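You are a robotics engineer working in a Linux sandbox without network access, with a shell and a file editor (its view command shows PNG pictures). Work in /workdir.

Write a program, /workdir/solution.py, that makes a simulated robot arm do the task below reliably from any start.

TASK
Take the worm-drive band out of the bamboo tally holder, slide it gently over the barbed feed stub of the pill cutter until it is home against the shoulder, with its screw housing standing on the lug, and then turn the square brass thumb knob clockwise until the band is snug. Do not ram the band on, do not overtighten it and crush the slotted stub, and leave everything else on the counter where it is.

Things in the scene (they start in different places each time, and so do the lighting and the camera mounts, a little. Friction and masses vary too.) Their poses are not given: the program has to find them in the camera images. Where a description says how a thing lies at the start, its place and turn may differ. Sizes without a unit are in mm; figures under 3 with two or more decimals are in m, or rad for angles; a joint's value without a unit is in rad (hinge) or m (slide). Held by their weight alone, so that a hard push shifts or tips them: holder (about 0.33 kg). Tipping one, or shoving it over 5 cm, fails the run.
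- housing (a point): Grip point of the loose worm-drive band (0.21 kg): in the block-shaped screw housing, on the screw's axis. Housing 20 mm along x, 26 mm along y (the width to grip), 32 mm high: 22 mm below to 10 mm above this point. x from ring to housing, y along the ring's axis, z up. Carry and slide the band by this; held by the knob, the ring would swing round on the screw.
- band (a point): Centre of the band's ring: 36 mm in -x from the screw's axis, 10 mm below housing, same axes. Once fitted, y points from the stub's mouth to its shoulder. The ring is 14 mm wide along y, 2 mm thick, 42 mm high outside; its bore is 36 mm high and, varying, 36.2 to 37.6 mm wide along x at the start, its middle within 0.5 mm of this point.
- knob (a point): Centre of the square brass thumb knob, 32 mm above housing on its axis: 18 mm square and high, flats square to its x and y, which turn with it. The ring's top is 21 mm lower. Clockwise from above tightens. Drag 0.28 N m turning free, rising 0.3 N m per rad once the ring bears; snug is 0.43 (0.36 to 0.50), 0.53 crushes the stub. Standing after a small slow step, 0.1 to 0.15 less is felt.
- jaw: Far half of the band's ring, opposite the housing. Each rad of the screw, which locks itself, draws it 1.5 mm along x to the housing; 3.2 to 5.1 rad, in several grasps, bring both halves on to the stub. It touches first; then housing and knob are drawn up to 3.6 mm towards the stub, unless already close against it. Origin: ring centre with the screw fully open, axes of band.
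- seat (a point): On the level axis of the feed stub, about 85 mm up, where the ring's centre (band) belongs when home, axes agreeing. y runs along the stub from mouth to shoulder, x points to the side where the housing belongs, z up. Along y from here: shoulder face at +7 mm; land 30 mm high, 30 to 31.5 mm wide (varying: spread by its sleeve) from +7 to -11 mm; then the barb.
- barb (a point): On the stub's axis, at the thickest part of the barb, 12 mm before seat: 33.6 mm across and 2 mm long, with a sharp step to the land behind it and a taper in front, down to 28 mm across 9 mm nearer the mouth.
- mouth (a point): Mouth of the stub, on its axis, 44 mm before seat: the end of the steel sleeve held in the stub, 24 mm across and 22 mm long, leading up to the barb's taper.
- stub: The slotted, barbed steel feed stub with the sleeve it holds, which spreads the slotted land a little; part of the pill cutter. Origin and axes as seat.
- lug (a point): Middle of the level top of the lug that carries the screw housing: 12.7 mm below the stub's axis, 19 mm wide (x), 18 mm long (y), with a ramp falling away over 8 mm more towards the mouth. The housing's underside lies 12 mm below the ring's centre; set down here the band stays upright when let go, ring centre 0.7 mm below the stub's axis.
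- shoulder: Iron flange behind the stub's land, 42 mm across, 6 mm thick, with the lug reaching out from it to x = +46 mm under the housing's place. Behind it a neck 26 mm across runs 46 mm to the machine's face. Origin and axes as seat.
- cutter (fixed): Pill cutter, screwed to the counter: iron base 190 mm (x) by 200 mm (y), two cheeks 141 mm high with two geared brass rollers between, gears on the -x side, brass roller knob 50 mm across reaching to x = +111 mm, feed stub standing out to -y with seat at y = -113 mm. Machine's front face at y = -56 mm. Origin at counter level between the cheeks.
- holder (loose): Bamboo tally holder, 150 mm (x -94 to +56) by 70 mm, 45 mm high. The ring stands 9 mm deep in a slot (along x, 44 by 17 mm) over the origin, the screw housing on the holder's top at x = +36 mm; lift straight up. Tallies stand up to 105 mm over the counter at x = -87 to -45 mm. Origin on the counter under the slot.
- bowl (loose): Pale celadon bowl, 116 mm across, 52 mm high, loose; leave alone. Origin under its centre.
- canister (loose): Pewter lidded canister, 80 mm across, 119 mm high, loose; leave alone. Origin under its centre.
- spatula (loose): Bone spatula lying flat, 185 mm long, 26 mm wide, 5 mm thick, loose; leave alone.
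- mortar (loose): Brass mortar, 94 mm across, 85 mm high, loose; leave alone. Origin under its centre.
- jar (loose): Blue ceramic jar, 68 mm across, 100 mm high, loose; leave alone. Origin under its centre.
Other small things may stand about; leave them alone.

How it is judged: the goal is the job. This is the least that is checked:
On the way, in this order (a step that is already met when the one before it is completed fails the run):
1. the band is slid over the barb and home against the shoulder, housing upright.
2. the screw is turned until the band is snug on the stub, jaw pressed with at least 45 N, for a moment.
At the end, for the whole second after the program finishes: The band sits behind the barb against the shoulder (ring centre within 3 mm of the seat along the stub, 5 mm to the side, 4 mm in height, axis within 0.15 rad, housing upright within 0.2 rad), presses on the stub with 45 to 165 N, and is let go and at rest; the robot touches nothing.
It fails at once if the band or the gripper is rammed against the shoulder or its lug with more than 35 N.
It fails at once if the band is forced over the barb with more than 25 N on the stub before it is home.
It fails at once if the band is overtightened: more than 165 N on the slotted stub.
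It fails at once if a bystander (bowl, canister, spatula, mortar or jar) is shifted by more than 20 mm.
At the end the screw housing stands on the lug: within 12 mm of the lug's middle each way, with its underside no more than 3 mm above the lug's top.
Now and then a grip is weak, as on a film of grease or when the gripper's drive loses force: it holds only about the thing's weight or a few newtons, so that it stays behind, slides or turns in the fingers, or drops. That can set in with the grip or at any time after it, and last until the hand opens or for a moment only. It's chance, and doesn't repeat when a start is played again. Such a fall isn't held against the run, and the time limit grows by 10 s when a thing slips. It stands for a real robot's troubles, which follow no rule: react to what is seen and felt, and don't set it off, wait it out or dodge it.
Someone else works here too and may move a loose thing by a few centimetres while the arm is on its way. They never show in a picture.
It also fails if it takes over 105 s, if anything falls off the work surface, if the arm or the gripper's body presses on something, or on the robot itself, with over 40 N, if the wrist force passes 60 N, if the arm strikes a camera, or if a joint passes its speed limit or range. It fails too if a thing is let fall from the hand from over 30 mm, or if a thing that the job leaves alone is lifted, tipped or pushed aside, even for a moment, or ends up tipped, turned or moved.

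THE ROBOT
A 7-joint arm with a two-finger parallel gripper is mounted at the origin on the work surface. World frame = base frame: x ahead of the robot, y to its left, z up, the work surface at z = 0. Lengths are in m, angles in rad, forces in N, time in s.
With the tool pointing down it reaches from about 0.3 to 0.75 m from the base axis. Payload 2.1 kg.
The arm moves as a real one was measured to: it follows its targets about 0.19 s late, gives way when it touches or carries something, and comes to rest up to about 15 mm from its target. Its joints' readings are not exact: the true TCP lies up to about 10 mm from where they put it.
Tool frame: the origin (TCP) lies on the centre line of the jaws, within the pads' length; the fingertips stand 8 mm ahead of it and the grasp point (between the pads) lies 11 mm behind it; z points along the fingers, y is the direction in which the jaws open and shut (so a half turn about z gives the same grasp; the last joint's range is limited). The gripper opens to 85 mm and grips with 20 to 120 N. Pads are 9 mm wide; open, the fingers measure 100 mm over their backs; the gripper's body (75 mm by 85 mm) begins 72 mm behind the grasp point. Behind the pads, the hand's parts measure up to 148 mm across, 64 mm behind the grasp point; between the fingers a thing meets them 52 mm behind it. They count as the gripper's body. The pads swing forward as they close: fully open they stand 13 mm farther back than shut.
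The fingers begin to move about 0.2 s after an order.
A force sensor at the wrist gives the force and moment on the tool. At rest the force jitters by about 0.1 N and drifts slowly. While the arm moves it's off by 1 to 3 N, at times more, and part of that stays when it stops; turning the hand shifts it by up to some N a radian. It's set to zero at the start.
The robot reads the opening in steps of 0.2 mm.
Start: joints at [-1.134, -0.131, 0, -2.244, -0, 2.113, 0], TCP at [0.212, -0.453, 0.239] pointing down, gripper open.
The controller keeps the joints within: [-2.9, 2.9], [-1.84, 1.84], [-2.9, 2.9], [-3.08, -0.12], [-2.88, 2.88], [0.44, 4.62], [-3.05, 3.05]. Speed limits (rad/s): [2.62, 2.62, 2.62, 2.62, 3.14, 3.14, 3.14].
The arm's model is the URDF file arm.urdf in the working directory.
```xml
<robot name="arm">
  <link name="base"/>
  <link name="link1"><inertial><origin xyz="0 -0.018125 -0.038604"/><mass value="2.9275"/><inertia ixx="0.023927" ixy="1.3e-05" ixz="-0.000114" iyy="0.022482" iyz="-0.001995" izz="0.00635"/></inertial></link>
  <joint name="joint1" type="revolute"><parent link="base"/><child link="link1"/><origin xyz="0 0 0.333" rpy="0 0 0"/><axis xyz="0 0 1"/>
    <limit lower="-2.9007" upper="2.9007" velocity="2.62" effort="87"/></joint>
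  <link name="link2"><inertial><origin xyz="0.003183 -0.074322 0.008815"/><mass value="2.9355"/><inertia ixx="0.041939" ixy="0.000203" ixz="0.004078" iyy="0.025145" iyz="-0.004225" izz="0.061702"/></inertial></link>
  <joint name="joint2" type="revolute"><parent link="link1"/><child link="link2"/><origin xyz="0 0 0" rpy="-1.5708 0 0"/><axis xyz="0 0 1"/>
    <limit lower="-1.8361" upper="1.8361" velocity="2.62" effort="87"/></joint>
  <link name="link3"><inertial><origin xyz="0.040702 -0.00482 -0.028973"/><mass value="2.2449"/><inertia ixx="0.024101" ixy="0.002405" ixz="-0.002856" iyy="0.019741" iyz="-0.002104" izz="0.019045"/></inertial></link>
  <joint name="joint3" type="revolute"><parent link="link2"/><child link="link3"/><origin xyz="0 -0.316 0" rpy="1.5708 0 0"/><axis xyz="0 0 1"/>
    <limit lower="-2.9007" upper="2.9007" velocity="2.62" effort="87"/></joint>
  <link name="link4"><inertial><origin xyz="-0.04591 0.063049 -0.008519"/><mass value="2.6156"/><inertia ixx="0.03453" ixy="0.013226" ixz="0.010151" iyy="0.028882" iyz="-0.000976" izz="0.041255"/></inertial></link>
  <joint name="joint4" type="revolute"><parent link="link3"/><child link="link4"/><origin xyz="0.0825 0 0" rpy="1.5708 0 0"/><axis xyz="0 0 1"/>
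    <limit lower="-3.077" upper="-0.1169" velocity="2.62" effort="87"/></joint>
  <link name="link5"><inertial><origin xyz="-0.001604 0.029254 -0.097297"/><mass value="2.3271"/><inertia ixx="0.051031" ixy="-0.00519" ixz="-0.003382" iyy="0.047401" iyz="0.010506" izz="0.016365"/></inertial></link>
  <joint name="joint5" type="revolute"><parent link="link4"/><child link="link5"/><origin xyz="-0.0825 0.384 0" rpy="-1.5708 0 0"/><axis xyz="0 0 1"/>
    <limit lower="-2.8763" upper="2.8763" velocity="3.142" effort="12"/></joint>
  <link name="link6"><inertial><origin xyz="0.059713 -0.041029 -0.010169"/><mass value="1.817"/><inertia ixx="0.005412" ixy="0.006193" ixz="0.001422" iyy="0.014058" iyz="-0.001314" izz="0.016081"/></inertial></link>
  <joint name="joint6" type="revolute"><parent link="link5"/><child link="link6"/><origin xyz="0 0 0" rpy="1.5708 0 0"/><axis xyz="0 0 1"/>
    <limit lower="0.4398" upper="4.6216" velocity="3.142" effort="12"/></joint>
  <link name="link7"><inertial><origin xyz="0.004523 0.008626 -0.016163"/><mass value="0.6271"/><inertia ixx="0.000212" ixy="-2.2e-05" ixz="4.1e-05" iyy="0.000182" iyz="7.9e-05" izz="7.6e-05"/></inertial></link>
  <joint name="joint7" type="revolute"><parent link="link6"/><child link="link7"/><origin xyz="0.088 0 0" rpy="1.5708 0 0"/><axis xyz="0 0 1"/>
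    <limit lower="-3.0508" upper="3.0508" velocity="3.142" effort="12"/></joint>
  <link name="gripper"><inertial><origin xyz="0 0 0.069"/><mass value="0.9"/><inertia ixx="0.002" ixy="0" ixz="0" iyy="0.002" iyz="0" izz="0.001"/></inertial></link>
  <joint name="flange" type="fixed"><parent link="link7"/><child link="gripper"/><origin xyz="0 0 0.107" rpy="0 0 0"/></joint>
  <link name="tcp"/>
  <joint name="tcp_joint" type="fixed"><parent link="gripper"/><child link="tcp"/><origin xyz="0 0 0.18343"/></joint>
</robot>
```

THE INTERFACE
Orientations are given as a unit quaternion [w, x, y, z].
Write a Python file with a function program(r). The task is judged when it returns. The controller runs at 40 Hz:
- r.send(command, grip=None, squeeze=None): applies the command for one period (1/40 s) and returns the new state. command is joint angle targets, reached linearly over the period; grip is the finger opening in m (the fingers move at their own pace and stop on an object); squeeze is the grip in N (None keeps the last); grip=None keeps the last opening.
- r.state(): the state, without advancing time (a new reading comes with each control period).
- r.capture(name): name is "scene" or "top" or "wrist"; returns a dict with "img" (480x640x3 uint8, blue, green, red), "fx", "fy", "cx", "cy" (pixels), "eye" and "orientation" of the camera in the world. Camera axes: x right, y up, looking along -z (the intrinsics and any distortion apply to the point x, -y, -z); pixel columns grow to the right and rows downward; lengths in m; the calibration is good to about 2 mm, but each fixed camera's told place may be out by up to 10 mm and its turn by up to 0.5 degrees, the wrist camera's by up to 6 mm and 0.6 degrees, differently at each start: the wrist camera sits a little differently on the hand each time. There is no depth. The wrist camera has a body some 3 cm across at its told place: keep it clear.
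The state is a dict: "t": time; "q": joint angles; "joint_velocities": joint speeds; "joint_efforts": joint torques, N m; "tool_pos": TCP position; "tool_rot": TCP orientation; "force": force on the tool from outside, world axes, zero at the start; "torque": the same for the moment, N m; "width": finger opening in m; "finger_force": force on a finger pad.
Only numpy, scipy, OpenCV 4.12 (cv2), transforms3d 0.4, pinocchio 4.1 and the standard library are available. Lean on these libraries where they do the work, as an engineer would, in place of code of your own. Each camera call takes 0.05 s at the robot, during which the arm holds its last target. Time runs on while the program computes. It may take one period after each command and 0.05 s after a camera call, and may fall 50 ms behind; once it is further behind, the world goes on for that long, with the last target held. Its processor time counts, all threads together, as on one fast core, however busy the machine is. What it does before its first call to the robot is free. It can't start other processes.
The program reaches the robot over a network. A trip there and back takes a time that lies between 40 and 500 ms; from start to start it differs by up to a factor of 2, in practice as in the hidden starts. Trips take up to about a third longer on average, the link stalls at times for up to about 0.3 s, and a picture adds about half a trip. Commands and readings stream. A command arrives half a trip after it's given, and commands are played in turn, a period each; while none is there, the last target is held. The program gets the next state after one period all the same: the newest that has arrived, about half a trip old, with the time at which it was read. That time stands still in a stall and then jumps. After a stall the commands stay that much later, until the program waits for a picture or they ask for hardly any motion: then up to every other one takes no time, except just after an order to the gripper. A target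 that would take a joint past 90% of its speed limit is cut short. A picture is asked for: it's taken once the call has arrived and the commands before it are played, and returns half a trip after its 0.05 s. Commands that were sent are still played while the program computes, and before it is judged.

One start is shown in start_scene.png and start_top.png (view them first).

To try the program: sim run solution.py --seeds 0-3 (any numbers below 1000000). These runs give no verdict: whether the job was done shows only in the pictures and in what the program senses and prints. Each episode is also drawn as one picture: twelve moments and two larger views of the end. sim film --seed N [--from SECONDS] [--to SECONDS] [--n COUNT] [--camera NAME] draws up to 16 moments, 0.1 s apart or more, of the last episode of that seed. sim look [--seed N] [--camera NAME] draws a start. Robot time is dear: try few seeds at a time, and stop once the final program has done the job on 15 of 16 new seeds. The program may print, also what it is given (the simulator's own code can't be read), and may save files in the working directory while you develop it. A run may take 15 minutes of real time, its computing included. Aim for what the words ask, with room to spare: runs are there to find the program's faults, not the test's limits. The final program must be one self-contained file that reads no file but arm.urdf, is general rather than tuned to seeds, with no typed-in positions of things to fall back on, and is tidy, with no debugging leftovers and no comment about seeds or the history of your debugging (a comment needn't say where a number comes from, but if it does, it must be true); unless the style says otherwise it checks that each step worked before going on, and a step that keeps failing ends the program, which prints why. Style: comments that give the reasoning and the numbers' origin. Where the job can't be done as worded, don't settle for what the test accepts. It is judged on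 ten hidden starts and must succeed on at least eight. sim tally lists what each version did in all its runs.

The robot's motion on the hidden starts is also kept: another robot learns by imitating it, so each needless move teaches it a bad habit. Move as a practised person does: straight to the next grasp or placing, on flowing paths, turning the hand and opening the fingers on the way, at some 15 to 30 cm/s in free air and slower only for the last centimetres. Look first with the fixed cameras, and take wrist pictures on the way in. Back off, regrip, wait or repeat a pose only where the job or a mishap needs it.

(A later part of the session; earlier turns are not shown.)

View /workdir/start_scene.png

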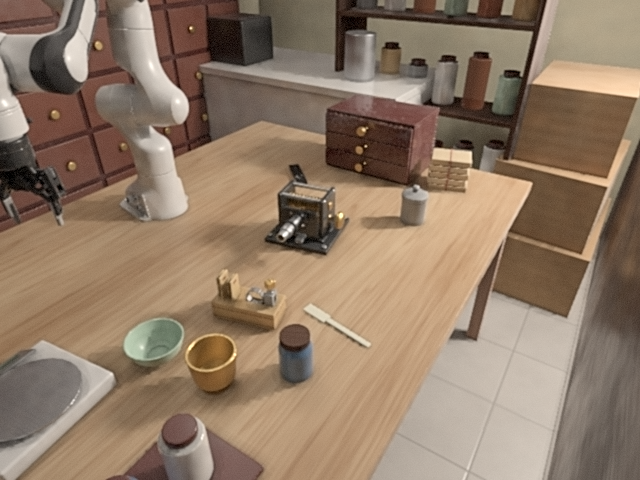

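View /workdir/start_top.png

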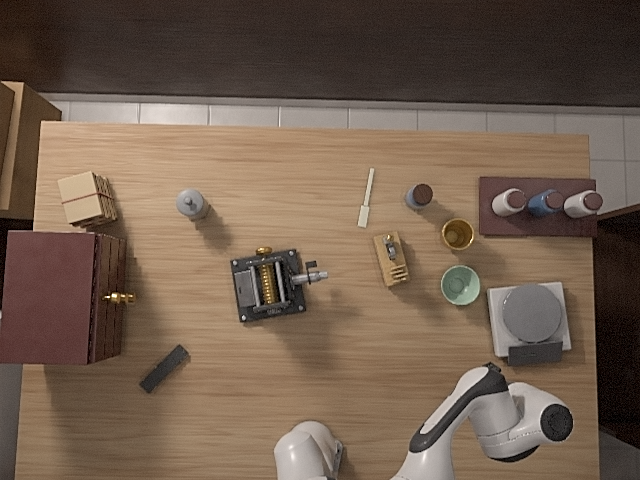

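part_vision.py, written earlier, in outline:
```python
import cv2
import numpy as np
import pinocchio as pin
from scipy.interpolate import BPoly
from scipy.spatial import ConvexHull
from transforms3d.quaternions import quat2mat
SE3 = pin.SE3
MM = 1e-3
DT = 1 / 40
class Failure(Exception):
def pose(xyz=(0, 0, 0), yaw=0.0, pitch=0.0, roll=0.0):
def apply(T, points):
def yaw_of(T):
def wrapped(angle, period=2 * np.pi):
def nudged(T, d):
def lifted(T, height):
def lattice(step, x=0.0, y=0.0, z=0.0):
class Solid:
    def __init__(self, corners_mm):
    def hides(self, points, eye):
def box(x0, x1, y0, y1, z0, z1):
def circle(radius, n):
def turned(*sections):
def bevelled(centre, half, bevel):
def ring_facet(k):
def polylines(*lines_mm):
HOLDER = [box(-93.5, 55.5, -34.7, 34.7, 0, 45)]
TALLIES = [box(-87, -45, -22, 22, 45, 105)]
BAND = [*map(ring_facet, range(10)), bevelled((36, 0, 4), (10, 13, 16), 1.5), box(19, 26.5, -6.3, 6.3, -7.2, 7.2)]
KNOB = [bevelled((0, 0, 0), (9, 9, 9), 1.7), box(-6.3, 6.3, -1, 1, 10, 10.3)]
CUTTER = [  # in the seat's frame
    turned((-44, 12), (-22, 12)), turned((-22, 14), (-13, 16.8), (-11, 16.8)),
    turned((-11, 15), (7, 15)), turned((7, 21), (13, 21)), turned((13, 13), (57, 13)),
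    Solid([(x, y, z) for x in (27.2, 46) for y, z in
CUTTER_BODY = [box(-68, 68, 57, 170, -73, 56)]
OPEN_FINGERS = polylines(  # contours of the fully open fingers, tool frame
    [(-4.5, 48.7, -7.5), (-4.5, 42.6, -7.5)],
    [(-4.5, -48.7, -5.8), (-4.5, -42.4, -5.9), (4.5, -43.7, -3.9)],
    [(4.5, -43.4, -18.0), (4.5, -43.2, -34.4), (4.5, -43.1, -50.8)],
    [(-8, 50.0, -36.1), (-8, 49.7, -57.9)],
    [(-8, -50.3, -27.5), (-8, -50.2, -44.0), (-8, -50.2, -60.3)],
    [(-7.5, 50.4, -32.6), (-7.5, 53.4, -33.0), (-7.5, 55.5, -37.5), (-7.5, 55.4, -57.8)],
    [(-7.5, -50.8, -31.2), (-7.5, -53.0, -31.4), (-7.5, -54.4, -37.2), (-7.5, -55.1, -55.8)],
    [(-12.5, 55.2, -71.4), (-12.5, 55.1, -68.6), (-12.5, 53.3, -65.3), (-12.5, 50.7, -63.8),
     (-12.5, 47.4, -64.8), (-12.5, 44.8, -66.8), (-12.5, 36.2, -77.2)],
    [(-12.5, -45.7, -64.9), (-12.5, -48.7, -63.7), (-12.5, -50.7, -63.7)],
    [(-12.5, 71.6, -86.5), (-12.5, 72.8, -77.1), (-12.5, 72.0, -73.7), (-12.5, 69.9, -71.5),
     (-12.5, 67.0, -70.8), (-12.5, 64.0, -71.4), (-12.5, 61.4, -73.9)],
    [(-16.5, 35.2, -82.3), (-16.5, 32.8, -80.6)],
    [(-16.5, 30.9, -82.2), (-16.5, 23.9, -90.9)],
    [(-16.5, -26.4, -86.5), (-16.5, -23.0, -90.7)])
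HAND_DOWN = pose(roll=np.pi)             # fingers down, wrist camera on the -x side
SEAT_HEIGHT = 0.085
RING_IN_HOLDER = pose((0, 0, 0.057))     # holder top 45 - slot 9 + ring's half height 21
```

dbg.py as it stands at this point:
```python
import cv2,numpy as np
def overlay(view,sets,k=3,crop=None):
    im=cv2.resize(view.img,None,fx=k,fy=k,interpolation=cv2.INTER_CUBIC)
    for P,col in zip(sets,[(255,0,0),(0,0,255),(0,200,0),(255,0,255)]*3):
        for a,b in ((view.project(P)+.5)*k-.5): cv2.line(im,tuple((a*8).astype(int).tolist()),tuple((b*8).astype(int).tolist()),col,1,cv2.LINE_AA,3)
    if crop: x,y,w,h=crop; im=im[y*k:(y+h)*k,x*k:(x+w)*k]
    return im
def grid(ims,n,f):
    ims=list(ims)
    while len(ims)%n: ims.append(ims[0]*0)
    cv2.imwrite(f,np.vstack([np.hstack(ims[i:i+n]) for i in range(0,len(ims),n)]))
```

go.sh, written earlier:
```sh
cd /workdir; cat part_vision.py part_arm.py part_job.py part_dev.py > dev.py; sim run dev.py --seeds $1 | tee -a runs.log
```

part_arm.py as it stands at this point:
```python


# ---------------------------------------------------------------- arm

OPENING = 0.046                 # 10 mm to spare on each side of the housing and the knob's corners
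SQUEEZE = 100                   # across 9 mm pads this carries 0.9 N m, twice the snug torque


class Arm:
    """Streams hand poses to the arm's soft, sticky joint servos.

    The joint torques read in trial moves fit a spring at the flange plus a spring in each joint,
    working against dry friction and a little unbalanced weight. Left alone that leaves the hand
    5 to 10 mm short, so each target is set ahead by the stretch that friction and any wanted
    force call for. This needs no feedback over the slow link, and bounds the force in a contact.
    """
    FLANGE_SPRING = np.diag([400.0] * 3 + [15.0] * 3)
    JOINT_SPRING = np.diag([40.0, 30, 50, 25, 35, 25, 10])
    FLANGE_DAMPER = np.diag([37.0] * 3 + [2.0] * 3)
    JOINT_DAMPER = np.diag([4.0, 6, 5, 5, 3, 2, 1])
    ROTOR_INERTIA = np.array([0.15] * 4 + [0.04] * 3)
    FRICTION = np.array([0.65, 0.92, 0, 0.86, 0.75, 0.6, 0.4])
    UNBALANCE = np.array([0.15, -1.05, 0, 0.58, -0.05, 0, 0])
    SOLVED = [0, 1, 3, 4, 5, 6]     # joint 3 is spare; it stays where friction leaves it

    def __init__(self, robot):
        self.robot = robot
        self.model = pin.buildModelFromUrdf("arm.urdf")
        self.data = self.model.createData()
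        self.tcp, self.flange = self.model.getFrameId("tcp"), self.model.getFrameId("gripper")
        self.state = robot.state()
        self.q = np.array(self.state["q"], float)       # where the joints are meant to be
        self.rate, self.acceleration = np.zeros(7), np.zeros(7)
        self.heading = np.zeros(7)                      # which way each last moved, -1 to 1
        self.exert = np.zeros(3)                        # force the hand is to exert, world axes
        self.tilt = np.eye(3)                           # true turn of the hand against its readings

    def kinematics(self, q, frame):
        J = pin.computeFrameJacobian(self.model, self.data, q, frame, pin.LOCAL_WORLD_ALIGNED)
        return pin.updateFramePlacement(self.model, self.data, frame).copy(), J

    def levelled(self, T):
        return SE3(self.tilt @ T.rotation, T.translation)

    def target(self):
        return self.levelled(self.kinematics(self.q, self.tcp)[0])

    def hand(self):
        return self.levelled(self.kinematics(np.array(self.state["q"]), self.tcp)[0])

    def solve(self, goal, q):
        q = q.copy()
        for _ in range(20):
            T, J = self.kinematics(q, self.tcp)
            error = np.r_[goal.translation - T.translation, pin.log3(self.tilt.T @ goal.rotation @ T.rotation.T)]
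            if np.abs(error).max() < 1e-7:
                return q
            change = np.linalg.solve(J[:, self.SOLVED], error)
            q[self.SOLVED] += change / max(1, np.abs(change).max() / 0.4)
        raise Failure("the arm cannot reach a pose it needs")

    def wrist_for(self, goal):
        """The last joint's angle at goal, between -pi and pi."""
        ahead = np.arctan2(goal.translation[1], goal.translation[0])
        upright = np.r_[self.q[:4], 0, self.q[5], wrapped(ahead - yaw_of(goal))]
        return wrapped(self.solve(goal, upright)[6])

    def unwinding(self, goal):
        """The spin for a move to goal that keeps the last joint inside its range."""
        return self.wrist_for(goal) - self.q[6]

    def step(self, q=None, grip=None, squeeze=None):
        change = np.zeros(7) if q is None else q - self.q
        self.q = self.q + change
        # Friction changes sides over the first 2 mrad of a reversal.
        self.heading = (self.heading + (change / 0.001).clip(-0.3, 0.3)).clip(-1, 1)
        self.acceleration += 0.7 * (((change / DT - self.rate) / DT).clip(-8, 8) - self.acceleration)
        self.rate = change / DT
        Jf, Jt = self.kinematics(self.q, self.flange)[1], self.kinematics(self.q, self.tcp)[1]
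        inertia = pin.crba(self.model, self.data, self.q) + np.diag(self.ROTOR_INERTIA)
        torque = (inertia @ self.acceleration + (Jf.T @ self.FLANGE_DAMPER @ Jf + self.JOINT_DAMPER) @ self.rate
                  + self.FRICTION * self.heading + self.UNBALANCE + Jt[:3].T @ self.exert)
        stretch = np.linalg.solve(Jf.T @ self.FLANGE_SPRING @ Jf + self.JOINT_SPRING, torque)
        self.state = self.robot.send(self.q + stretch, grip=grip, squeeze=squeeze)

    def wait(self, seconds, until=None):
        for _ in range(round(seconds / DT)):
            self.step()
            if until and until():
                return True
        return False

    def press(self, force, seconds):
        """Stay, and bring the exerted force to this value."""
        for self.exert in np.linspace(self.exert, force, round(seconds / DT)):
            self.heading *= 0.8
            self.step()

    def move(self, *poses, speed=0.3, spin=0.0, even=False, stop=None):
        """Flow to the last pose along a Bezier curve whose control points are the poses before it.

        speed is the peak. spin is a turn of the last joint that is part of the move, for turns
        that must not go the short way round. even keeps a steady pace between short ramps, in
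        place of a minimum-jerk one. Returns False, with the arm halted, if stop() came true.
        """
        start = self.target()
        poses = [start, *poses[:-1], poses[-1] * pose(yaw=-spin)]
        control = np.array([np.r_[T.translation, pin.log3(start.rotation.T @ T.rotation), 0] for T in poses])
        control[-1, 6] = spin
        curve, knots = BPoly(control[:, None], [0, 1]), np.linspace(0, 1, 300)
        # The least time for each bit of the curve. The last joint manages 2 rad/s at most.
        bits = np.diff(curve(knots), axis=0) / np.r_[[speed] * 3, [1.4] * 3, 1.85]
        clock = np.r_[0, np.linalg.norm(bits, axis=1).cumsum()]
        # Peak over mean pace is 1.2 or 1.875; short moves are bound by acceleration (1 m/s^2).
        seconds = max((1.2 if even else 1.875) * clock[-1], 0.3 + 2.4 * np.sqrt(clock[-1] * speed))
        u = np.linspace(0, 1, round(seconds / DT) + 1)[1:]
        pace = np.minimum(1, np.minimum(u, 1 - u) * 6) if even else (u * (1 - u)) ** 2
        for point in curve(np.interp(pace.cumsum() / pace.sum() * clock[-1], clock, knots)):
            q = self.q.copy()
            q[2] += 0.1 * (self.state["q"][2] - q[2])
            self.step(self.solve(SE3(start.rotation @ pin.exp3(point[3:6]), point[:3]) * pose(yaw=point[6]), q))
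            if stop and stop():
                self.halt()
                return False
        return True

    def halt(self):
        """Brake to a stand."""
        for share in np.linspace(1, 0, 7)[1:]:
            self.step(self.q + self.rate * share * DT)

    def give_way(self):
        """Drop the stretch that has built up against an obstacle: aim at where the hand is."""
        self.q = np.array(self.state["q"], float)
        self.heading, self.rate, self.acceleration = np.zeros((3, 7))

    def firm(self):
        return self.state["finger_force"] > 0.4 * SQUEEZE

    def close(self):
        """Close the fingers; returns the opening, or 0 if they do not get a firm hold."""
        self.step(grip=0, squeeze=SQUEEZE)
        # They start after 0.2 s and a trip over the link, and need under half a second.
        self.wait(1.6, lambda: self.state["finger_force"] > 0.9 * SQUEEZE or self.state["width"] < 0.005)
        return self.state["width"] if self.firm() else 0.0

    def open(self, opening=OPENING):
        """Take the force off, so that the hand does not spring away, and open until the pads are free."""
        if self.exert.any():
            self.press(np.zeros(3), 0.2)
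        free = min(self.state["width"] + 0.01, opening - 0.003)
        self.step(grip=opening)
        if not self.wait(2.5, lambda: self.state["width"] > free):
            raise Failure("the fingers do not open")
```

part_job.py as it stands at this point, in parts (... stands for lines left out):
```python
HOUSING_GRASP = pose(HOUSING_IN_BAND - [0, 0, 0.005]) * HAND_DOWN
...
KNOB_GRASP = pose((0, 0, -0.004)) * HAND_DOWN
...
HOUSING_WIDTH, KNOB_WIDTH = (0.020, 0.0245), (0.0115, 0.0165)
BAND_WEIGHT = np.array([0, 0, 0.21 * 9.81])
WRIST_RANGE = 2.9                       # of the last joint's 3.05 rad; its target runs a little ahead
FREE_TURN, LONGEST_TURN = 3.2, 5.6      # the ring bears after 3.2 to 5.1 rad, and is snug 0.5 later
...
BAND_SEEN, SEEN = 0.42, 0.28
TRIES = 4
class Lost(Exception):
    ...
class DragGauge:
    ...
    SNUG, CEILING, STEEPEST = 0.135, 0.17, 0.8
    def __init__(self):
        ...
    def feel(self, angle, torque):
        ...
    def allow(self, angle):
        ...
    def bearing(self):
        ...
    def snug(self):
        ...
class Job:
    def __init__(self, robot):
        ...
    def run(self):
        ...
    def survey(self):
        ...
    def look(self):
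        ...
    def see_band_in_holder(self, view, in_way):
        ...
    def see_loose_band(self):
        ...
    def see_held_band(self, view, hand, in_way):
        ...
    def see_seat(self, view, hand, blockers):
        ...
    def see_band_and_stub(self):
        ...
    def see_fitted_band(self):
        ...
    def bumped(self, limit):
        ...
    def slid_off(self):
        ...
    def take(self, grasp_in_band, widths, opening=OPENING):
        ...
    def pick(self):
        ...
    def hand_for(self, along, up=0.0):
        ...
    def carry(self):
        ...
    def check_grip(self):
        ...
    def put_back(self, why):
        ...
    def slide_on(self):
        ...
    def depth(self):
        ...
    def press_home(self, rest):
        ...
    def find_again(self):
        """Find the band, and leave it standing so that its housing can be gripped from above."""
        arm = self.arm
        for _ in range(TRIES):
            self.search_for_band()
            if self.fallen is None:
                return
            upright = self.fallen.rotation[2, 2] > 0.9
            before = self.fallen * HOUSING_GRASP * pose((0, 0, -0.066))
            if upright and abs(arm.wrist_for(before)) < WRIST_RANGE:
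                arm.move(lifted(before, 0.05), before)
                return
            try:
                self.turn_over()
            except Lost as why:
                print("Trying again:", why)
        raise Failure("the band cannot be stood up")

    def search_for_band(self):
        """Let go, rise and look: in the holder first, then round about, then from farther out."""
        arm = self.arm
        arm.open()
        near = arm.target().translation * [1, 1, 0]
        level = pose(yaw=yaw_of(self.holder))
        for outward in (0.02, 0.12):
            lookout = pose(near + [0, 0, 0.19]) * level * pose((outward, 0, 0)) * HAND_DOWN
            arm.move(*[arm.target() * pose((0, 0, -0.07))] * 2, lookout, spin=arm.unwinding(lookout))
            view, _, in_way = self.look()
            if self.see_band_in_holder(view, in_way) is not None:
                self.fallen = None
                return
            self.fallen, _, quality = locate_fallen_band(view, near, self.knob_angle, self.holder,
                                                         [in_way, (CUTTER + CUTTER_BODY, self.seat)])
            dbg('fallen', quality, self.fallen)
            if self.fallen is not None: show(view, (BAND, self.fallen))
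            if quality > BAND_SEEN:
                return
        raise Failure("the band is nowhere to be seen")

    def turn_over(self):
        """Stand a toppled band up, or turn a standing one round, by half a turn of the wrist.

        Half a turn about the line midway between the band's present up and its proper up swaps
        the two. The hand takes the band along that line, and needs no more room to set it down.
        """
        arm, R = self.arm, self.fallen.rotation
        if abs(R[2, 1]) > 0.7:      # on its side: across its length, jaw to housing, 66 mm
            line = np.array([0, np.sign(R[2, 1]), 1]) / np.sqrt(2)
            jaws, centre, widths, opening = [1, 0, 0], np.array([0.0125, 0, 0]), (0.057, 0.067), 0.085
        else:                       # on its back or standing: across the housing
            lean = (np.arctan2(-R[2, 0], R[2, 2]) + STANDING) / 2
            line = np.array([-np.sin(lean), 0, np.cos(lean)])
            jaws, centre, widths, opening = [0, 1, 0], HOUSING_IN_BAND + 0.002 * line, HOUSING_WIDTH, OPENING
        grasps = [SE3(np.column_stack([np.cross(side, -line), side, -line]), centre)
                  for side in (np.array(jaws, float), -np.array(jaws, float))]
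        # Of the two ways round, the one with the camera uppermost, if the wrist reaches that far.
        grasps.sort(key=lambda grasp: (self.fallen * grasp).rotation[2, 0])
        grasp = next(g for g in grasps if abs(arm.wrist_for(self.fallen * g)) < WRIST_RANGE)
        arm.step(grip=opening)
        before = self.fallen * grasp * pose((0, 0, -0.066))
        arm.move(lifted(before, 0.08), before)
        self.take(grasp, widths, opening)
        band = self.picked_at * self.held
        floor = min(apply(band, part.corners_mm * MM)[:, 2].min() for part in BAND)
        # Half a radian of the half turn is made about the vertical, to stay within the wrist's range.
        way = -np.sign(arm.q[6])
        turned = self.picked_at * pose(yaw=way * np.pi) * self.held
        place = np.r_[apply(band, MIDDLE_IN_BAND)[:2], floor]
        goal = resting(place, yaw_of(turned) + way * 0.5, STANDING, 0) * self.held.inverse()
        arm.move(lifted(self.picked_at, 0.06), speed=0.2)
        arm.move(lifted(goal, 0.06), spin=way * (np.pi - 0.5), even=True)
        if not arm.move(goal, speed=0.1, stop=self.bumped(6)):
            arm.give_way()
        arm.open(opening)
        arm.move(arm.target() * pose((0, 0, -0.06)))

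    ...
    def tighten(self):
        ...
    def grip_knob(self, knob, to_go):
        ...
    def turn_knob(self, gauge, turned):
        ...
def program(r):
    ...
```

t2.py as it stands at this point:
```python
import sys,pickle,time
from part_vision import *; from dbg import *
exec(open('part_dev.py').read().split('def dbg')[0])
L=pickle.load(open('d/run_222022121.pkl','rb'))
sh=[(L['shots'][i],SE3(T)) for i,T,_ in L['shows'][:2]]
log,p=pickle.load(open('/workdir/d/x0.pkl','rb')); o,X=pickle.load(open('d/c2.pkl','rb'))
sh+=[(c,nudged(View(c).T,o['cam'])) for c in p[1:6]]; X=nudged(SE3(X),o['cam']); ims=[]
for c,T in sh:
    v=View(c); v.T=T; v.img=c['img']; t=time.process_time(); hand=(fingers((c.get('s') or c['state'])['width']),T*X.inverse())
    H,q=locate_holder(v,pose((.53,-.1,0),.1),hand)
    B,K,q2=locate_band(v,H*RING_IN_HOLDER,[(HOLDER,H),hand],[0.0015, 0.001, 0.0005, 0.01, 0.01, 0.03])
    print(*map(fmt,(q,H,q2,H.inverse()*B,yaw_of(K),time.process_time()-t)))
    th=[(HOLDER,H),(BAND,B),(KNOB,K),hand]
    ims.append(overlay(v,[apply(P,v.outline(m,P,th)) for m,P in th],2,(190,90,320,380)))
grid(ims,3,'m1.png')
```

```bash
cd /workdir; python3 - <<'E'
s=open('/workdir/part_arm.py').read()
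s=s.replace('''        """The spin for a move to goal that keeps the last joint inside its range."""
        return self.wrist_for(goal) - self.q[6]
''','''        """The spin for a move to goal, if the turn is so large that the short way might be wrong."""
        spin = self.wrist_for(goal) - self.q[6]
        return spin if abs(spin) > 2 else 0.0
''')
open('/workdir/part_arm.py','w').write(s)
s=open('/workdir/part_job.py').read()
s=s.replace('''                arm.move(lifted(before, 0.05), before)
''','''                self.swing_to(before)
''').replace('''        before = self.fallen * grasp * pose((0, 0, -0.066))
        arm.move(lifted(before, 0.08), before)
''','''        self.swing_to(self.fallen * grasp * pose((0, 0, -0.066)))
''').replace('''    def search_for_band(self):''','''    def swing_to(self, goal):
        """Turn the hand while it is still high up, then come down."""
        self.arm.move(lifted(goal, 0.07), spin=self.arm.unwinding(goal))
        if not self.arm.move(goal, speed=0.15, stop=self.bumped(8)):
            self.arm.give_way()
            self.arm.move(lifted(self.arm.target(), 0.05))
            raise Failure("there is no room for the hand where the band has fallen")

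    def search_for_band(self):''')
open('/workdir/part_job.py','w').write(s)
E
cat > t3.py <<'E'
import sys,pickle,time
from part_vision import *; from dbg import *
exec(open('part_dev.py').read().split('def dbg')[0])
L=pickle.load(open('d/run_222022121.pkl','rb')); ims=[]
o,X=pickle.load(open('d/c2.pkl','rb')); X=nudged(SE3(X),o['cam'])
for i,T,th in L['shows'][-2:]:
    v=View(L['shots'][i]); v.T=SE3(T); v.img=L['shots'][i]['img']; t=time.process_time()
    B,a,q=locate_fallen_band(v,np.array([.6,.05,0]),-.15,pose((.508,-.128,0)),[(fingers(.046),v.T*X.inverse()),(CUTTER+CUTTER_BODY,SE3(th[0][1]))])
    print(fmt(B),a,q,time.process_time()-t)
    ims.append(overlay(v,[apply(B,v.outline(band_with_knob(a),B))],2,(190,30,320,380)))
grid(ims,2,'m1.png')
E
OMP_NUM_THREADS=1 python3 t3.py
```

View /workdir/m1.png

```text
<649.6 50.1 47.5|-1.570 1.551 -1.977> 3.024460768259157 0.5173135995864868 2.427163003
<649.8 50.1 46.1|-0.707 1.546 -1.111> 0.013295455934606364 0.6304643750190735 1.163915561
```

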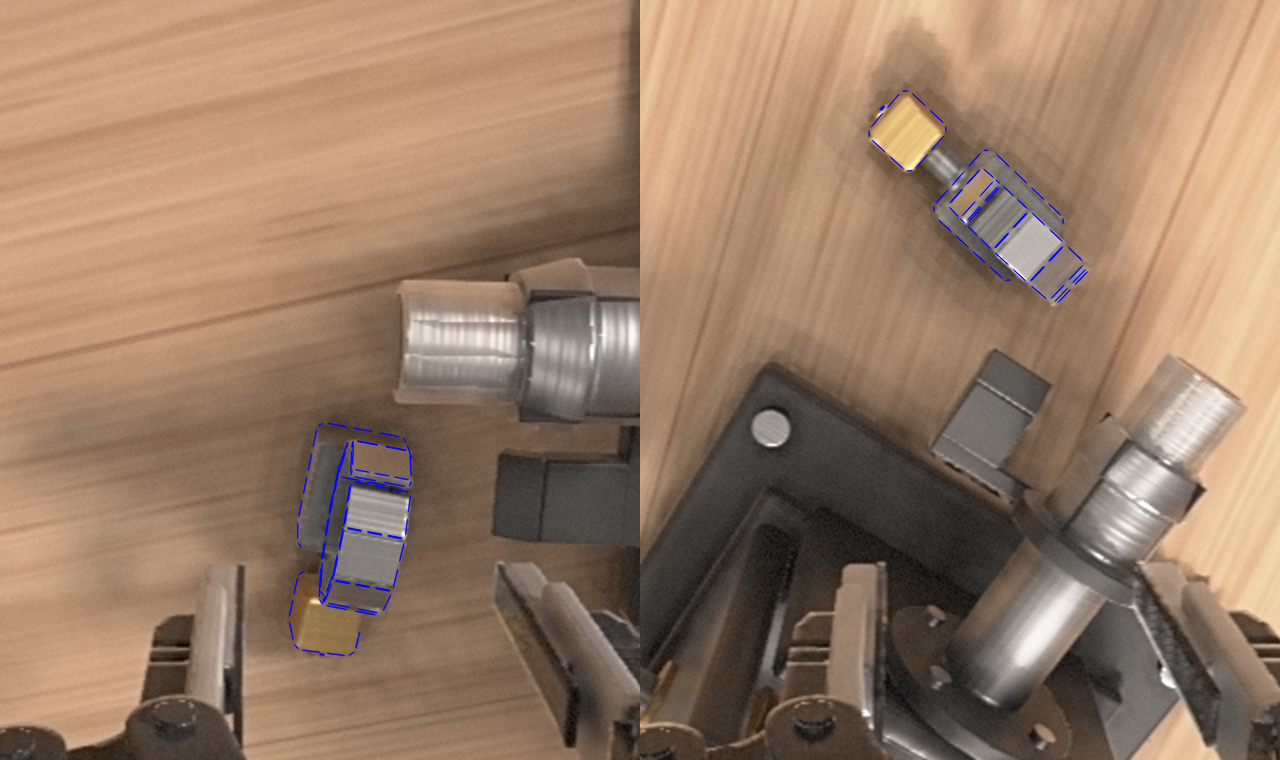

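```bash
cd /workdir && cat part_vision.py
```

```bash
cd /workdir && cat part_arm.py part_dev.py go.sh
```

```bash
cd /workdir && cat part_job.py
```

```text
import cv2
import numpy as np
import pinocchio as pin
from scipy.interpolate import BPoly
from scipy.spatial import ConvexHull
from transforms3d.quaternions import quat2mat

cv2.setNumThreads(1)
SE3 = pin.SE3
MM = 1e-3
DT = 1 / 40


class Failure(Exception):
    """A step that cannot be completed; the message says why."""


# ---------------------------------------------------------------- poses

def pose(xyz=(0, 0, 0), yaw=0.0, pitch=0.0, roll=0.0):
    return SE3(pin.rpy.rpyToMatrix(float(roll), float(pitch), float(yaw)), np.array(xyz, float))


def apply(T, points):
    return points @ T.rotation.T + T.translation


def yaw_of(T):
    return np.arctan2(T.rotation[1, 0], T.rotation[0, 0])


def wrapped(angle, period=2 * np.pi):
    return (angle + period / 2) % period - period / 2


def nudged(T, d):
    """T moved by d = (shift, rotation vector), both in T's own axes."""
    return T * SE3(pin.exp3(np.array(d[3:], float)), np.array(d[:3], float))


def lifted(T, height):
    return pose((0, 0, height)) * T


def lattice(step, x=0.0, y=0.0, z=0.0):
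    """All shifts on a grid reaching +-x, +-y, +-z."""
    axes = [np.arange(-round(r / step), round(r / step) + 1) * step for r in (x, y, z)]
    return np.stack(np.meshgrid(*axes), -1).reshape(-1, 3)


# ---------------------------------------------------------------- shapes

class Solid:
    """A convex body (corners in mm): it supplies edges to match and hides what is behind it."""

    def __init__(self, corners_mm):
        self.corners_mm = np.array(corners_mm, float)
        v = self.corners_mm * MM
        hull = ConvexHull(v)
        normals = hull.equations[:, :3]
        self.planes = np.unique(hull.equations.round(6), axis=0)
        self.edges = np.array([[v[face[k - 1]], v[face[k - 2]], normals[f], normals[g]]
                               for f, face in enumerate(hull.simplices)
                               for k, g in enumerate(hull.neighbors[f])
                               if f < g and normals[f] @ normals[g] < 0.9999])

    def hides(self, points, eye):
        """Which sight lines pass through the body, by more than a graze (0.2 % of their length)."""
        rate = (eye - points) @ self.planes[:, :3].T
        t = -(points @ self.planes[:, :3].T + self.planes[:, 3]) / np.where(rate == 0, 1e-12, rate)
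        enter = np.where(rate < 0, t, 0).max(1).clip(0)
        leave = np.where(rate >= 0, t, 1).min(1)
        return leave > enter + 0.002


def box(x0, x1, y0, y1, z0, z1):
    return Solid([(x, y, z) for x in (x0, x1) for y in (y0, y1) for z in (z0, z1)])


def circle(radius, n):
    return [(radius * np.cos(a), radius * np.sin(a)) for a in np.arange(n) * 2 * np.pi / n]


def turned(*sections):
    """A body of revolution about y, from (y, radius) pairs."""
    return Solid([(x, y, z) for y, radius in sections for x, z in circle(radius, 24)])


def bevelled(centre, half, bevel):
    corners = [np.subtract(half, bevel * (1 - axis)) for axis in np.eye(3)]
    return Solid([centre + c * (x, y, z) for c in corners for x in (-1, 1) for y in (-1, 1) for z in (-1, 1)])


def ring_facet(k):
    """One of the ring's ten plates. Plates 4 to 6 are the jaw, with a gap on either side."""
    ends = {3: (-6.4, 5.3), 4: (-4.5, 6.4), 6: (-6.4, 4.5), 7: (-5.3, 6.4)}.get(k, (-6.4, 6.4))
    plate = [(r, y, t) for r in (18, 20) for y in (-6.9, 6.9) for t in ends]
    return Solid(apply(pose((-0.5 * (k in (4, 5, 6)), 0, 0), pitch=-k * np.pi / 5), np.array(plate)))


def polylines(*lines_mm):
    return np.array([pair for line in lines_mm for pair in zip(line, line[1:])], float) * MM


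# Sizes are the task's. What it leaves out (the ring's ten facets, the strap, the knob's bevel and
# slot, the base's offset and screws, the fingers) was measured in wrist pictures.
HOLDER = [box(-93.5, 55.5, -34.7, 34.7, 0, 45)]
TALLIES = [box(-87, -45, -22, 22, 45, 105)]
BAND = [*map(ring_facet, range(10)), bevelled((36, 0, 4), (10, 13, 16), 1.5), box(19, 26.5, -6.3, 6.3, -7.2, 7.2)]
KNOB = [bevelled((0, 0, 0), (9, 9, 9), 1.7), box(-6.3, 6.3, -1, 1, 10, 10.3)]
CUTTER = [  # in the seat's frame
    turned((-44, 12), (-22, 12)), turned((-22, 14), (-13, 16.8), (-11, 16.8)),
    turned((-11, 15), (7, 15)), turned((7, 21), (13, 21)), turned((13, 13), (57, 13)),
    Solid([(x, y, z) for x in (27.2, 46) for y, z in
           ((12.6, -12.7), (-11, -12.7), (-19.4, -16), (-19.4, -20), (12.6, -20))]),
    box(-94.5, 94.5, 32.5, 233, -85, -73.5),
    *(Solid([(side + x, 46.7 + y, z) for x, y in circle(6.5, 12) for z in (-64, -63.7)])
      for side in (-82, 82))]
CUTTER_BODY = [box(-68, 68, 57, 170, -73, 56)]
OPEN_FINGERS = polylines(  # contours of the fully open fingers, tool frame
    [(-4.5, 48.7, -7.5), (-4.5, 42.6, -7.5)],
    [(-4.5, -48.7, -5.8), (-4.5, -42.4, -5.9), (4.5, -43.7, -3.9)],
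    [(4.5, -43.4, -18.0), (4.5, -43.2, -34.4), (4.5, -43.1, -50.8)],
    [(-8, 50.0, -36.1), (-8, 49.7, -57.9)],
    [(-8, -50.3, -27.5), (-8, -50.2, -44.0), (-8, -50.2, -60.3)],
    [(-7.5, 50.4, -32.6), (-7.5, 53.4, -33.0), (-7.5, 55.5, -37.5), (-7.5, 55.4, -57.8)],
    [(-7.5, -50.8, -31.2), (-7.5, -53.0, -31.4), (-7.5, -54.4, -37.2), (-7.5, -55.1, -55.8)],
    [(-12.5, 55.2, -71.4), (-12.5, 55.1, -68.6), (-12.5, 53.3, -65.3), (-12.5, 50.7, -63.8),
     (-12.5, 47.4, -64.8), (-12.5, 44.8, -66.8), (-12.5, 36.2, -77.2)],
    [(-12.5, -45.7, -64.9), (-12.5, -48.7, -63.7), (-12.5, -50.7, -63.7)],
    [(-12.5, 71.6, -86.5), (-12.5, 72.8, -77.1), (-12.5, 72.0, -73.7), (-12.5, 69.9, -71.5),
     (-12.5, 67.0, -70.8), (-12.5, 64.0, -71.4), (-12.5, 61.4, -73.9)],
    [(-16.5, 35.2, -82.3), (-16.5, 32.8, -80.6)],
    [(-16.5, 30.9, -82.2), (-16.5, 23.9, -90.9)],
    [(-16.5, -26.4, -86.5), (-16.5, -23.0, -90.7)])

HAND_DOWN = pose(roll=np.pi)             # fingers down, wrist camera on the -x side
SEAT_HEIGHT = 0.085
RING_IN_HOLDER = pose((0, 0, 0.057))     # holder top 45 - slot 9 + ring's half height 21
HOUSING_IN_BAND = np.array([0.036, 0, 0.010])
KNOB_IN_BAND = np.array([0.036, 0, 0.042])
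MIDDLE_IN_BAND = np.array([0.018, 0, 0.003])     # of the grey parts
STANDING = np.arctan2(9, 46)             # pitch on a flat surface: the housing ends 9 mm above the ring
LYING_SPREAD = [0.0015] * 3 + [0.04] * 3


def fingers(width):
    """Rough blocks for the fingers and their links at this opening, to know what they hide."""
    half = width / MM / 2
    tip = 8 - 13 * (width / 0.085) ** 3      # the pads draw back 13 mm as they open
    return [part for s in (-1, 1) for part in (
        box(-5.5, 5.5, s * half, s * (half + 7), tip - 20, tip + 1),
        box(-9, 8, s * half, s * (half + 14), tip - 68, tip - 22),
        box(-17, 17, s * (half - 1), s * (half + 40), -110, tip - 62))]


def band_with_knob(angle):
    place = pose(KNOB_IN_BAND / MM, angle)
    return BAND + [Solid(apply(place, part.corners_mm)) for part in KNOB]


# ---------------------------------------------------------------- vision

class View:
    """One picture and its pinhole camera; T is the camera's pose, z along the line of sight."""

    def __init__(self, shot):
        self.focal = np.array([shot["fx"], shot["fy"]])
        self.centre = np.array([shot["cx"], shot["cy"]])
        self.T = SE3(quat2mat(shot["orientation"]) @ np.diag([1.0, -1, -1]), np.array(shot["eye"], float))
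        lab = cv2.cvtColor(shot["img"].astype(np.float32) / 255, cv2.COLOR_BGR2Lab)
        # Colour counts double: wood grain and shadows are mostly changes of brightness alone.
        self.lab = cv2.GaussianBlur(lab, (0, 0), 0.8) * np.float32([1, 2, 2])
        self.directions = None

    def project(self, points):
        p = apply(self.T.inverse(), points)
        return p[..., :2] / p[..., 2:] * self.focal + self.centre

    def on_plane(self, uv, height):
        """The point at this height that the pixel looks at."""
        ray = self.T.rotation @ np.r_[(uv - self.centre) / self.focal, 1]
        return self.T.translation + ray * (height - self.T.translation[2]) / ray[2]

    @staticmethod
    def read(image, uv):
        flat = uv.astype(np.float32).reshape(len(uv), -1, 2)
        values = cv2.remap(image, flat, None, cv2.INTER_LINEAR, borderMode=cv2.BORDER_REPLICATE)
        return values.reshape(*uv.shape[:-1], -1)

    def outline(self, solids, T, blockers=()):
        """The visible silhouettes and creases of solids at pose T, as pieces of about 12 px.

        blockers are (solids, pose) pairs that may stand in the way.
        """
        eye = T.actInv(self.T.translation)
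        a, b, n, m = np.concatenate([s.edges for s in solids]).transpose(1, 0, 2)
        facing = [((eye - a) * normal).sum(1) > 0 for normal in (n, m)]
        shows = (facing[0] != facing[1]) | (facing[0] & ((n * m).sum(1) < 0.7))
        length = np.linalg.norm(self.project(apply(T, a)) - self.project(apply(T, b)), axis=1)
        count = np.clip(np.round(length / 12), 1, 40).astype(int) * (shows & (length > 3))
        edge = np.repeat(np.arange(len(a)), count)
        rank = np.arange(len(edge)) - (np.cumsum(count) - count)[edge]
        u = (rank[:, None] + [0.15, 0.85]) / count[edge, None]
        pieces = a[edge, None] + (b - a)[edge, None] * u[..., None]
        uv = self.project(apply(T, pieces))
        pieces = pieces[((uv > 4) & (uv < np.array(self.lab.shape[1::-1]) - 5)).all((1, 2))]
        for group, place in [(solids, T), *blockers]:
            for solid in group:
                ends = apply(place.inverse() * T, pieces.reshape(-1, 3))
                pieces = pieces[~solid.hides(ends, place.actInv(self.T.translation)).reshape(-1, 2).any(1)]
        return pieces

    def search(self, candidates, shifts):
        """The best of the (pose, pieces) candidates under all world shifts, and its score.

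        The score is how well the picture's edges run the way the pieces do.
        """
        if self.directions is None:
            gx, gy = (cv2.Sobel(self.lab, -1, dx, 1 - dx, scale=1 / 8) for dx in (1, 0))
            xx, yy, xy = (cv2.transform(g, np.ones((1, 3))) for g in (gx * gx, gy * gy, gx * gy))
            # Doubled edge angle, at full weight only well above the wood grain's contrast.
            field = np.dstack([yy - xx, -2 * xy]) / (xx + yy + 9)[..., None]
            self.directions = cv2.GaussianBlur(field, (0, 0), 1.2)
            self.directions[[0, -1]] = self.directions[:, [0, -1]] = 0
        best = (candidates[0][0], -np.inf)
        for T, pieces in candidates:
            if len(pieces) < 5:
                continue
            ends = apply(T, pieces)
            du, dv = np.diff(self.project(ends), axis=1)[:, 0].T
            run = np.stack([du * du - dv * dv, 2 * du * dv], 1) / (du * du + dv * dv)[:, None]
            seen = self.read(self.directions, self.project(ends.mean(1) + shifts[:, None]))
            scores = seen.reshape(len(shifts), -1) @ run.ravel() / (len(pieces) + 10)
            if scores.max() > best[1]:
                best = (pose(shifts[scores.argmax()]) * T, scores.max())
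        return best

    def match(self, pieces, reach):
        """For each piece: the likeliest picture edge within reach px, its normal, its weight."""
        uv = self.project(pieces)
        along = uv[:, 1] - uv[:, 0]
        normal = along[:, ::-1] * [1, -1] / np.linalg.norm(along, axis=1, keepdims=True)
        s = np.arange(-reach - 1, reach + 1.25, 0.5)
        line = uv[:, :1] + along[:, None] * np.linspace(0, 1, 4)[:, None]
        profile = self.read(self.lab, line[:, :, None] + normal[:, None, None] * s[:, None]).mean(1)
        slope = np.linalg.norm(profile[:, 2:] - profile[:, :-2], axis=2)
        left, mid, right, s = slope[:, :-2], slope[:, 1:-1], slope[:, 2:], s[2:-2]
        weight = mid ** 2 / (mid ** 2 + 9) * ((mid >= left) & (mid > right))
        best = (weight * np.sqrt(mid.clip(0, 12)) * np.exp(-(s / reach) ** 2)).argmax(1)
        left, mid, right, weight = (x[np.arange(len(uv)), best] for x in (left, mid, right, weight))
        peak = s[best] + 0.25 * ((right - left) / (2 * mid - left - right).clip(1e-6)).clip(-1, 1)
        return uv.mean(1) + normal * peak[:, None], normal, weight

    def fit(self, pieces, T, spread, reaches=(6, 4, 3, 2.5)):
        """Pull the pose on to the picture's edges, held near T by spread (3 shifts, 3 turns).

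        Returns the pose and the share of the outline that lies on an edge.
        """
        if len(pieces) < 5:
            return T, 0.0
        d, prior, middles = np.zeros(6), 1 / np.square(spread), pieces.mean(1)
        for reach in reaches:
            target, normal, weight = self.match(apply(nudged(T, d), pieces), reach)

            def miss(d):
                return ((self.project(apply(nudged(T, d), middles)) - target) * normal).sum(1)

            for _ in range(3):      # reweighted Gauss-Newton, Cauchy loss
                r = miss(d)
                J = np.array([(miss(d + 1e-5 * e) - r) / 1e-5 for e in np.eye(6)])
                Jw = J * weight / (1 + (4 * r / reach) ** 2)
                d = d - np.linalg.solve(Jw @ J.T + np.diag(prior), Jw @ r + prior * d)
        return nudged(T, d), float(np.mean(weight * (np.abs(miss(d)) < 1.2)))

    def find_patch(self, patches, height, middle, reach, cell, yaws):
        """Coarse search for a flat colour pattern, in a map of the level plane at this height.

        patches are (x0, x1, y0, y1 in mm, saturation, yellowness), the last two relative to the
        counter, from -1 to 1. The first patch is the surroundings. Returns a pose and its score.
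        """
        radius = np.hypot(np.abs(patches[0][:2]).max(), np.abs(patches[0][2:4]).max()) * MM
        pad = int(radius / cell)
        xs, ys = (middle[k] + cell * np.arange(-int(reach[k] / cell) - pad, int(reach[k] / cell) + pad + 1)
                  for k in (0, 1))
        uv = self.project(np.stack(np.broadcast_arrays(xs[:, None], ys, height), -1))
        light, a, b = np.moveaxis(self.read(self.lab, uv), -1, 0)
        saturation, hue = np.hypot(a, b) / (light + 16), np.arctan2(b, a)
        saturation = (saturation / np.median(saturation) - 1) / 0.6
        # Bamboo is 0.05 to 0.25 rad yellower than the wood; the hue of grey things means nothing.
        hue = ((hue - np.median(hue)) / 0.1).clip(-1, 1) * (saturation > -0.5)
        maps = [m.astype(np.float32) for m in (saturation.clip(-1, 0.6), hue)]
        steps = np.arange(-pad, pad + 1) * cell / MM
        best = (None, -np.inf)
        for yaw in yaws:
            x = np.cos(yaw) * steps[:, None] + np.sin(yaw) * steps
            y = np.cos(yaw) * steps - np.sin(yaw) * steps[:, None]
            pattern = np.full((*x.shape, 2), np.nan, np.float32)
            for x0, x1, y0, y1, *colour in patches:
                pattern[(x >= x0) & (x <= x1) & (y >= y0) & (y <= y1)] = colour
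            inside = np.isfinite(pattern[..., 0]).astype(np.float32)
            scores = []
            for image, expected in zip(maps, np.moveaxis(pattern, -1, 0)):
                if np.nanstd(expected) > 0:     # normalised correlation over the pattern's area
                    expected = np.nan_to_num((expected - np.nanmean(expected)) / np.nanstd(expected))
                    cross, mean, square = (cv2.matchTemplate(i, t, cv2.TM_CCORR) / inside.sum() for i, t in
                                           ((image, expected), (image, inside), (image * image, inside)))
                    scores.append(cross / np.sqrt((square - mean ** 2).clip(0) + 0.02))
            score = np.mean(scores, 0)
            i, j = np.unravel_index(score.argmax(), score.shape)
            if score[i, j] > best[1]:
                best = (pose((xs[i + pad], ys[j + pad], 0), yaw), float(score[i, j]))
        return best


HOLDER_PATCHES = [(-112, 74, -53, 53, 0, 0), (-94, 56, -35, 35, 0.3, 1), (-21, 32, -8, 8, -1, 0)]
CUTTER_PATCHES = [  # about the cutter's origin: grey iron and steel, brass roller and roller knob
    (-120, 125, -175, 140, 0, 0), (-95, 95, -80, 120, -1, 0), (-14, 14, -157, -80, -1, 0),
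    (27, 46, -132, -100, -1, 0), (-50, 55, 0, 36, 0.5, 0), (98, 114, -5, 40, 0.5, 0)]


def find_on_counter(view, patches, height):
    """Place and turn of a thing anywhere in the arm's reach, from the top camera."""
    rough, _ = view.find_patch(patches, height, (0.53, 0), (0.25, 0.45), 0.008, np.arange(-3, 3.2, 0.2))
    return view.find_patch(patches, height, rough.translation, (0.016, 0.016), 0.003,
                           yaw_of(rough) + np.arange(-0.2, 0.21, 0.04))


def calibrate_wrist(view):
    """The camera's true pose on the hand (view.T is the told one), from the open fingers.

    The told pose may be 6 mm and 0.6 degrees off: up to 8 mm at the fingertips.
    """
    seen, _ = view.search([(pose(), OPEN_FINGERS)], lattice(0.0008, 0.008, 0.008, 0.0064))
    eye = pose(view.T.translation)      # turn about the camera, as the mount's error does
    seen, quality = view.fit(OPEN_FINGERS - eye.translation, seen * eye, [0.004] * 3 + [0.004] * 3)
    return eye * seen.inverse() * view.T, quality


def locate_holder(view, guess, hand):
    """The holder near guess; it may have been moved by some centimetres and turned."""
    rough, _ = view.find_patch(HOLDER_PATCHES, 0.045, guess.translation, (0.08, 0.08), 0.003,
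                               yaw_of(guess) + np.arange(-0.5, 0.51, 0.1))
    # The band is searched for with the holder, whose short ends alone could pass for wood grain.
    loaded = HOLDER + [Solid(part.corners_mm + RING_IN_HOLDER.translation / MM) for part in BAND]
    pieces = view.outline(loaded, rough, [(TALLIES, rough), hand])
    T, _ = view.search([(rough * pose(yaw=turn), pieces) for turn in np.arange(-0.12, 0.13, 0.03)],
                       lattice(0.001, 0.022, 0.007) @ rough.rotation.T)
    pieces = view.outline(HOLDER, T, [(TALLIES, T), (band_with_knob(0), T * RING_IN_HOLDER), hand])
    return view.fit(pieces, T, [0.005] * 3 + [0.02, 0.02, 0.05], (8, 6, 4, 3, 2.5))


def locate_knob(view, band, blockers):
    """The knob on this band; the dark slot in its top runs along a pair of flats."""
    turns = [band * pose(KNOB_IN_BAND, angle) for angle in np.arange(0, np.pi, 0.1)]
    T, _ = view.search([(T, view.outline(KNOB, T, blockers)) for T in turns], lattice(0.0004, 0.003, 0.003))
    return view.fit(view.outline(KNOB, T, blockers), T, [0.001, 0.001, 0.0005, 0.005, 0.005, 0.1], (3, 2.5, 2))[0]


def locate_band(view, guess, blockers, spread, reach=0.003):
    """The band within reach of guess. Returns its pose, the knob's angle in it, and the quality."""
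    T, _ = view.search([(guess, view.outline(BAND, guess, blockers))], lattice(0.0005, reach, reach))
    angle = yaw_of(T.inverse() * locate_knob(view, T, blockers))
    solids = band_with_knob(angle)
    for reaches in ((5, 4, 3), (3, 2.5)):
        T, quality = view.fit(view.outline(solids, T, blockers), T, spread, reaches)
    return T, angle, quality


def locate_held_band(view, hand, held, knob_angle, in_way):
    """The band in the hand: about as it was gripped, unless a slipped pose fits the picture better."""
    spread = [0.0015, 0.0007, 0.003, 0.01, 0.03, 0.02]      # the pads fix all but x, z and the pitch
    # Along the line of sight the fit only pulls in from some 3 mm, so it starts from two depths.
    sight = hand.act(held.translation) - view.T.translation
    best = max((locate_band(view, pose(sight / np.linalg.norm(sight) * sunk) * hand * held, [in_way], spread)
                for sunk in (0, 0.003)), key=lambda found: found[2])
    if best[2] > 0.56:
        return best
    # Pads that have slid up on to the knob have turned the band until a flat faces them.
    square = wrapped(-knob_angle, np.pi / 2)
    solids = band_with_knob(knob_angle)
    for yaw, sunk in ((0, 0.003), (square, 0.025)):
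        pivot = hand * pose((0, 0, sunk)) * HAND_DOWN
        poses = [pivot * pose(pitch=pitch) * pose(yaw=yaw) * pose(-HOUSING_IN_BAND)
                 for pitch in np.arange(-0.9, 0.91, 0.1)]
        T, _ = view.search([(T, view.outline(solids, T, [in_way])) for T in poses],
                           lattice(0.001, 0.022, 0, 0.016) @ hand.rotation.T)
        found = locate_band(view, T, [in_way], spread)
        if found[2] > best[2] + 0.05:
            best = found
    return best


def resting(place, yaw, pitch, roll):
    """The band lying on a level surface with its middle over place, which is on that surface."""
    T = pose(yaw=yaw, pitch=pitch, roll=roll)
    lowest = min(apply(T, part.corners_mm)[:, 2].min() for part in BAND) * MM
    return pose(place + [0, 0, -lowest] - apply(T, MIDDLE_IN_BAND) * [1, 1, 0]) * T


def locate_fallen_band(view, near, knob_angle, holder, blockers):
    """The band wherever it has come to rest: try each way it can lie on the grey blobs nearest to near."""
    light, a, b = np.moveaxis(view.lab, -1, 0)
    saturation = np.hypot(a, b) / (light + 16)
    grey = (saturation < 0.5 * np.median(saturation)).astype(np.uint8)
    for solids, T in blockers:
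        for solid in solids:
            corners = view.project(apply(T, solid.corners_mm * MM)).astype(np.int32)
            cv2.fillConvexPoly(grey, cv2.convexHull(corners), 0)
    grey = cv2.morphologyEx(cv2.morphologyEx(grey, cv2.MORPH_OPEN, np.ones((3, 3))), cv2.MORPH_CLOSE, np.ones((15, 15)))
    _, _, stats, centres = cv2.connectedComponentsWithStats(grey)
    blobs = centres[1:][stats[1:, cv2.CC_STAT_AREA] > 350]      # a quarter of the band, seen from 35 cm
    solids, best = band_with_knob(knob_angle), (None, knob_angle, 0.0)
    for blob in sorted(blobs, key=lambda uv: np.linalg.norm(uv - view.project(near)))[:3]:
        x, y, _ = holder.actInv(view.on_plane(blob, 0.065))
        floor = 0.045 if -0.094 < x < 0.056 and abs(y) < 0.035 else 0.0
        place = view.on_plane(blob, floor + 0.022) - [0, 0, 0.022]
        for pitch, roll in ((STANDING, 0), (np.pi / 2, 0), (0, np.pi / 2), (0, -np.pi / 2)):
            poses = [resting(place, yaw, pitch, roll) for yaw in np.arange(-np.pi, np.pi, 0.15)]
            T, _ = view.search([(T, view.outline(solids, T)) for T in poses], lattice(0.0012, 0.018, 0.018))
            best = max(best, locate_band(view, T, blockers, LYING_SPREAD), key=lambda found: found[2])
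        if best[2] > 0.55:
            break
    return best


def locate_seat(view, guess, blockers, reach):
    """The seat within reach of guess, from the stub, the lug and the front of the cutter's base."""
    T = guess
    for step, span, turns in ((0.002, reach, (-0.06, -0.03, 0, 0.03, 0.06)), (0.001, 0.004, (-0.015, 0, 0.015))):
        pieces = view.outline(CUTTER, T, [(CUTTER_BODY, T), *blockers])
        T, _ = view.search([(T * pose(yaw=a), pieces) for a in turns],
                           lattice(step, span, span, 0.005 if step < 0.002 else 0))
    for reaches in ((10, 7, 5), (4, 3, 2.5)):
        pieces = view.outline(CUTTER, T, [(CUTTER_BODY, T), *blockers])
        T, quality = view.fit(pieces, T, [0.005] * 3 + [0.03] * 3, reaches)
    return T, quality
```

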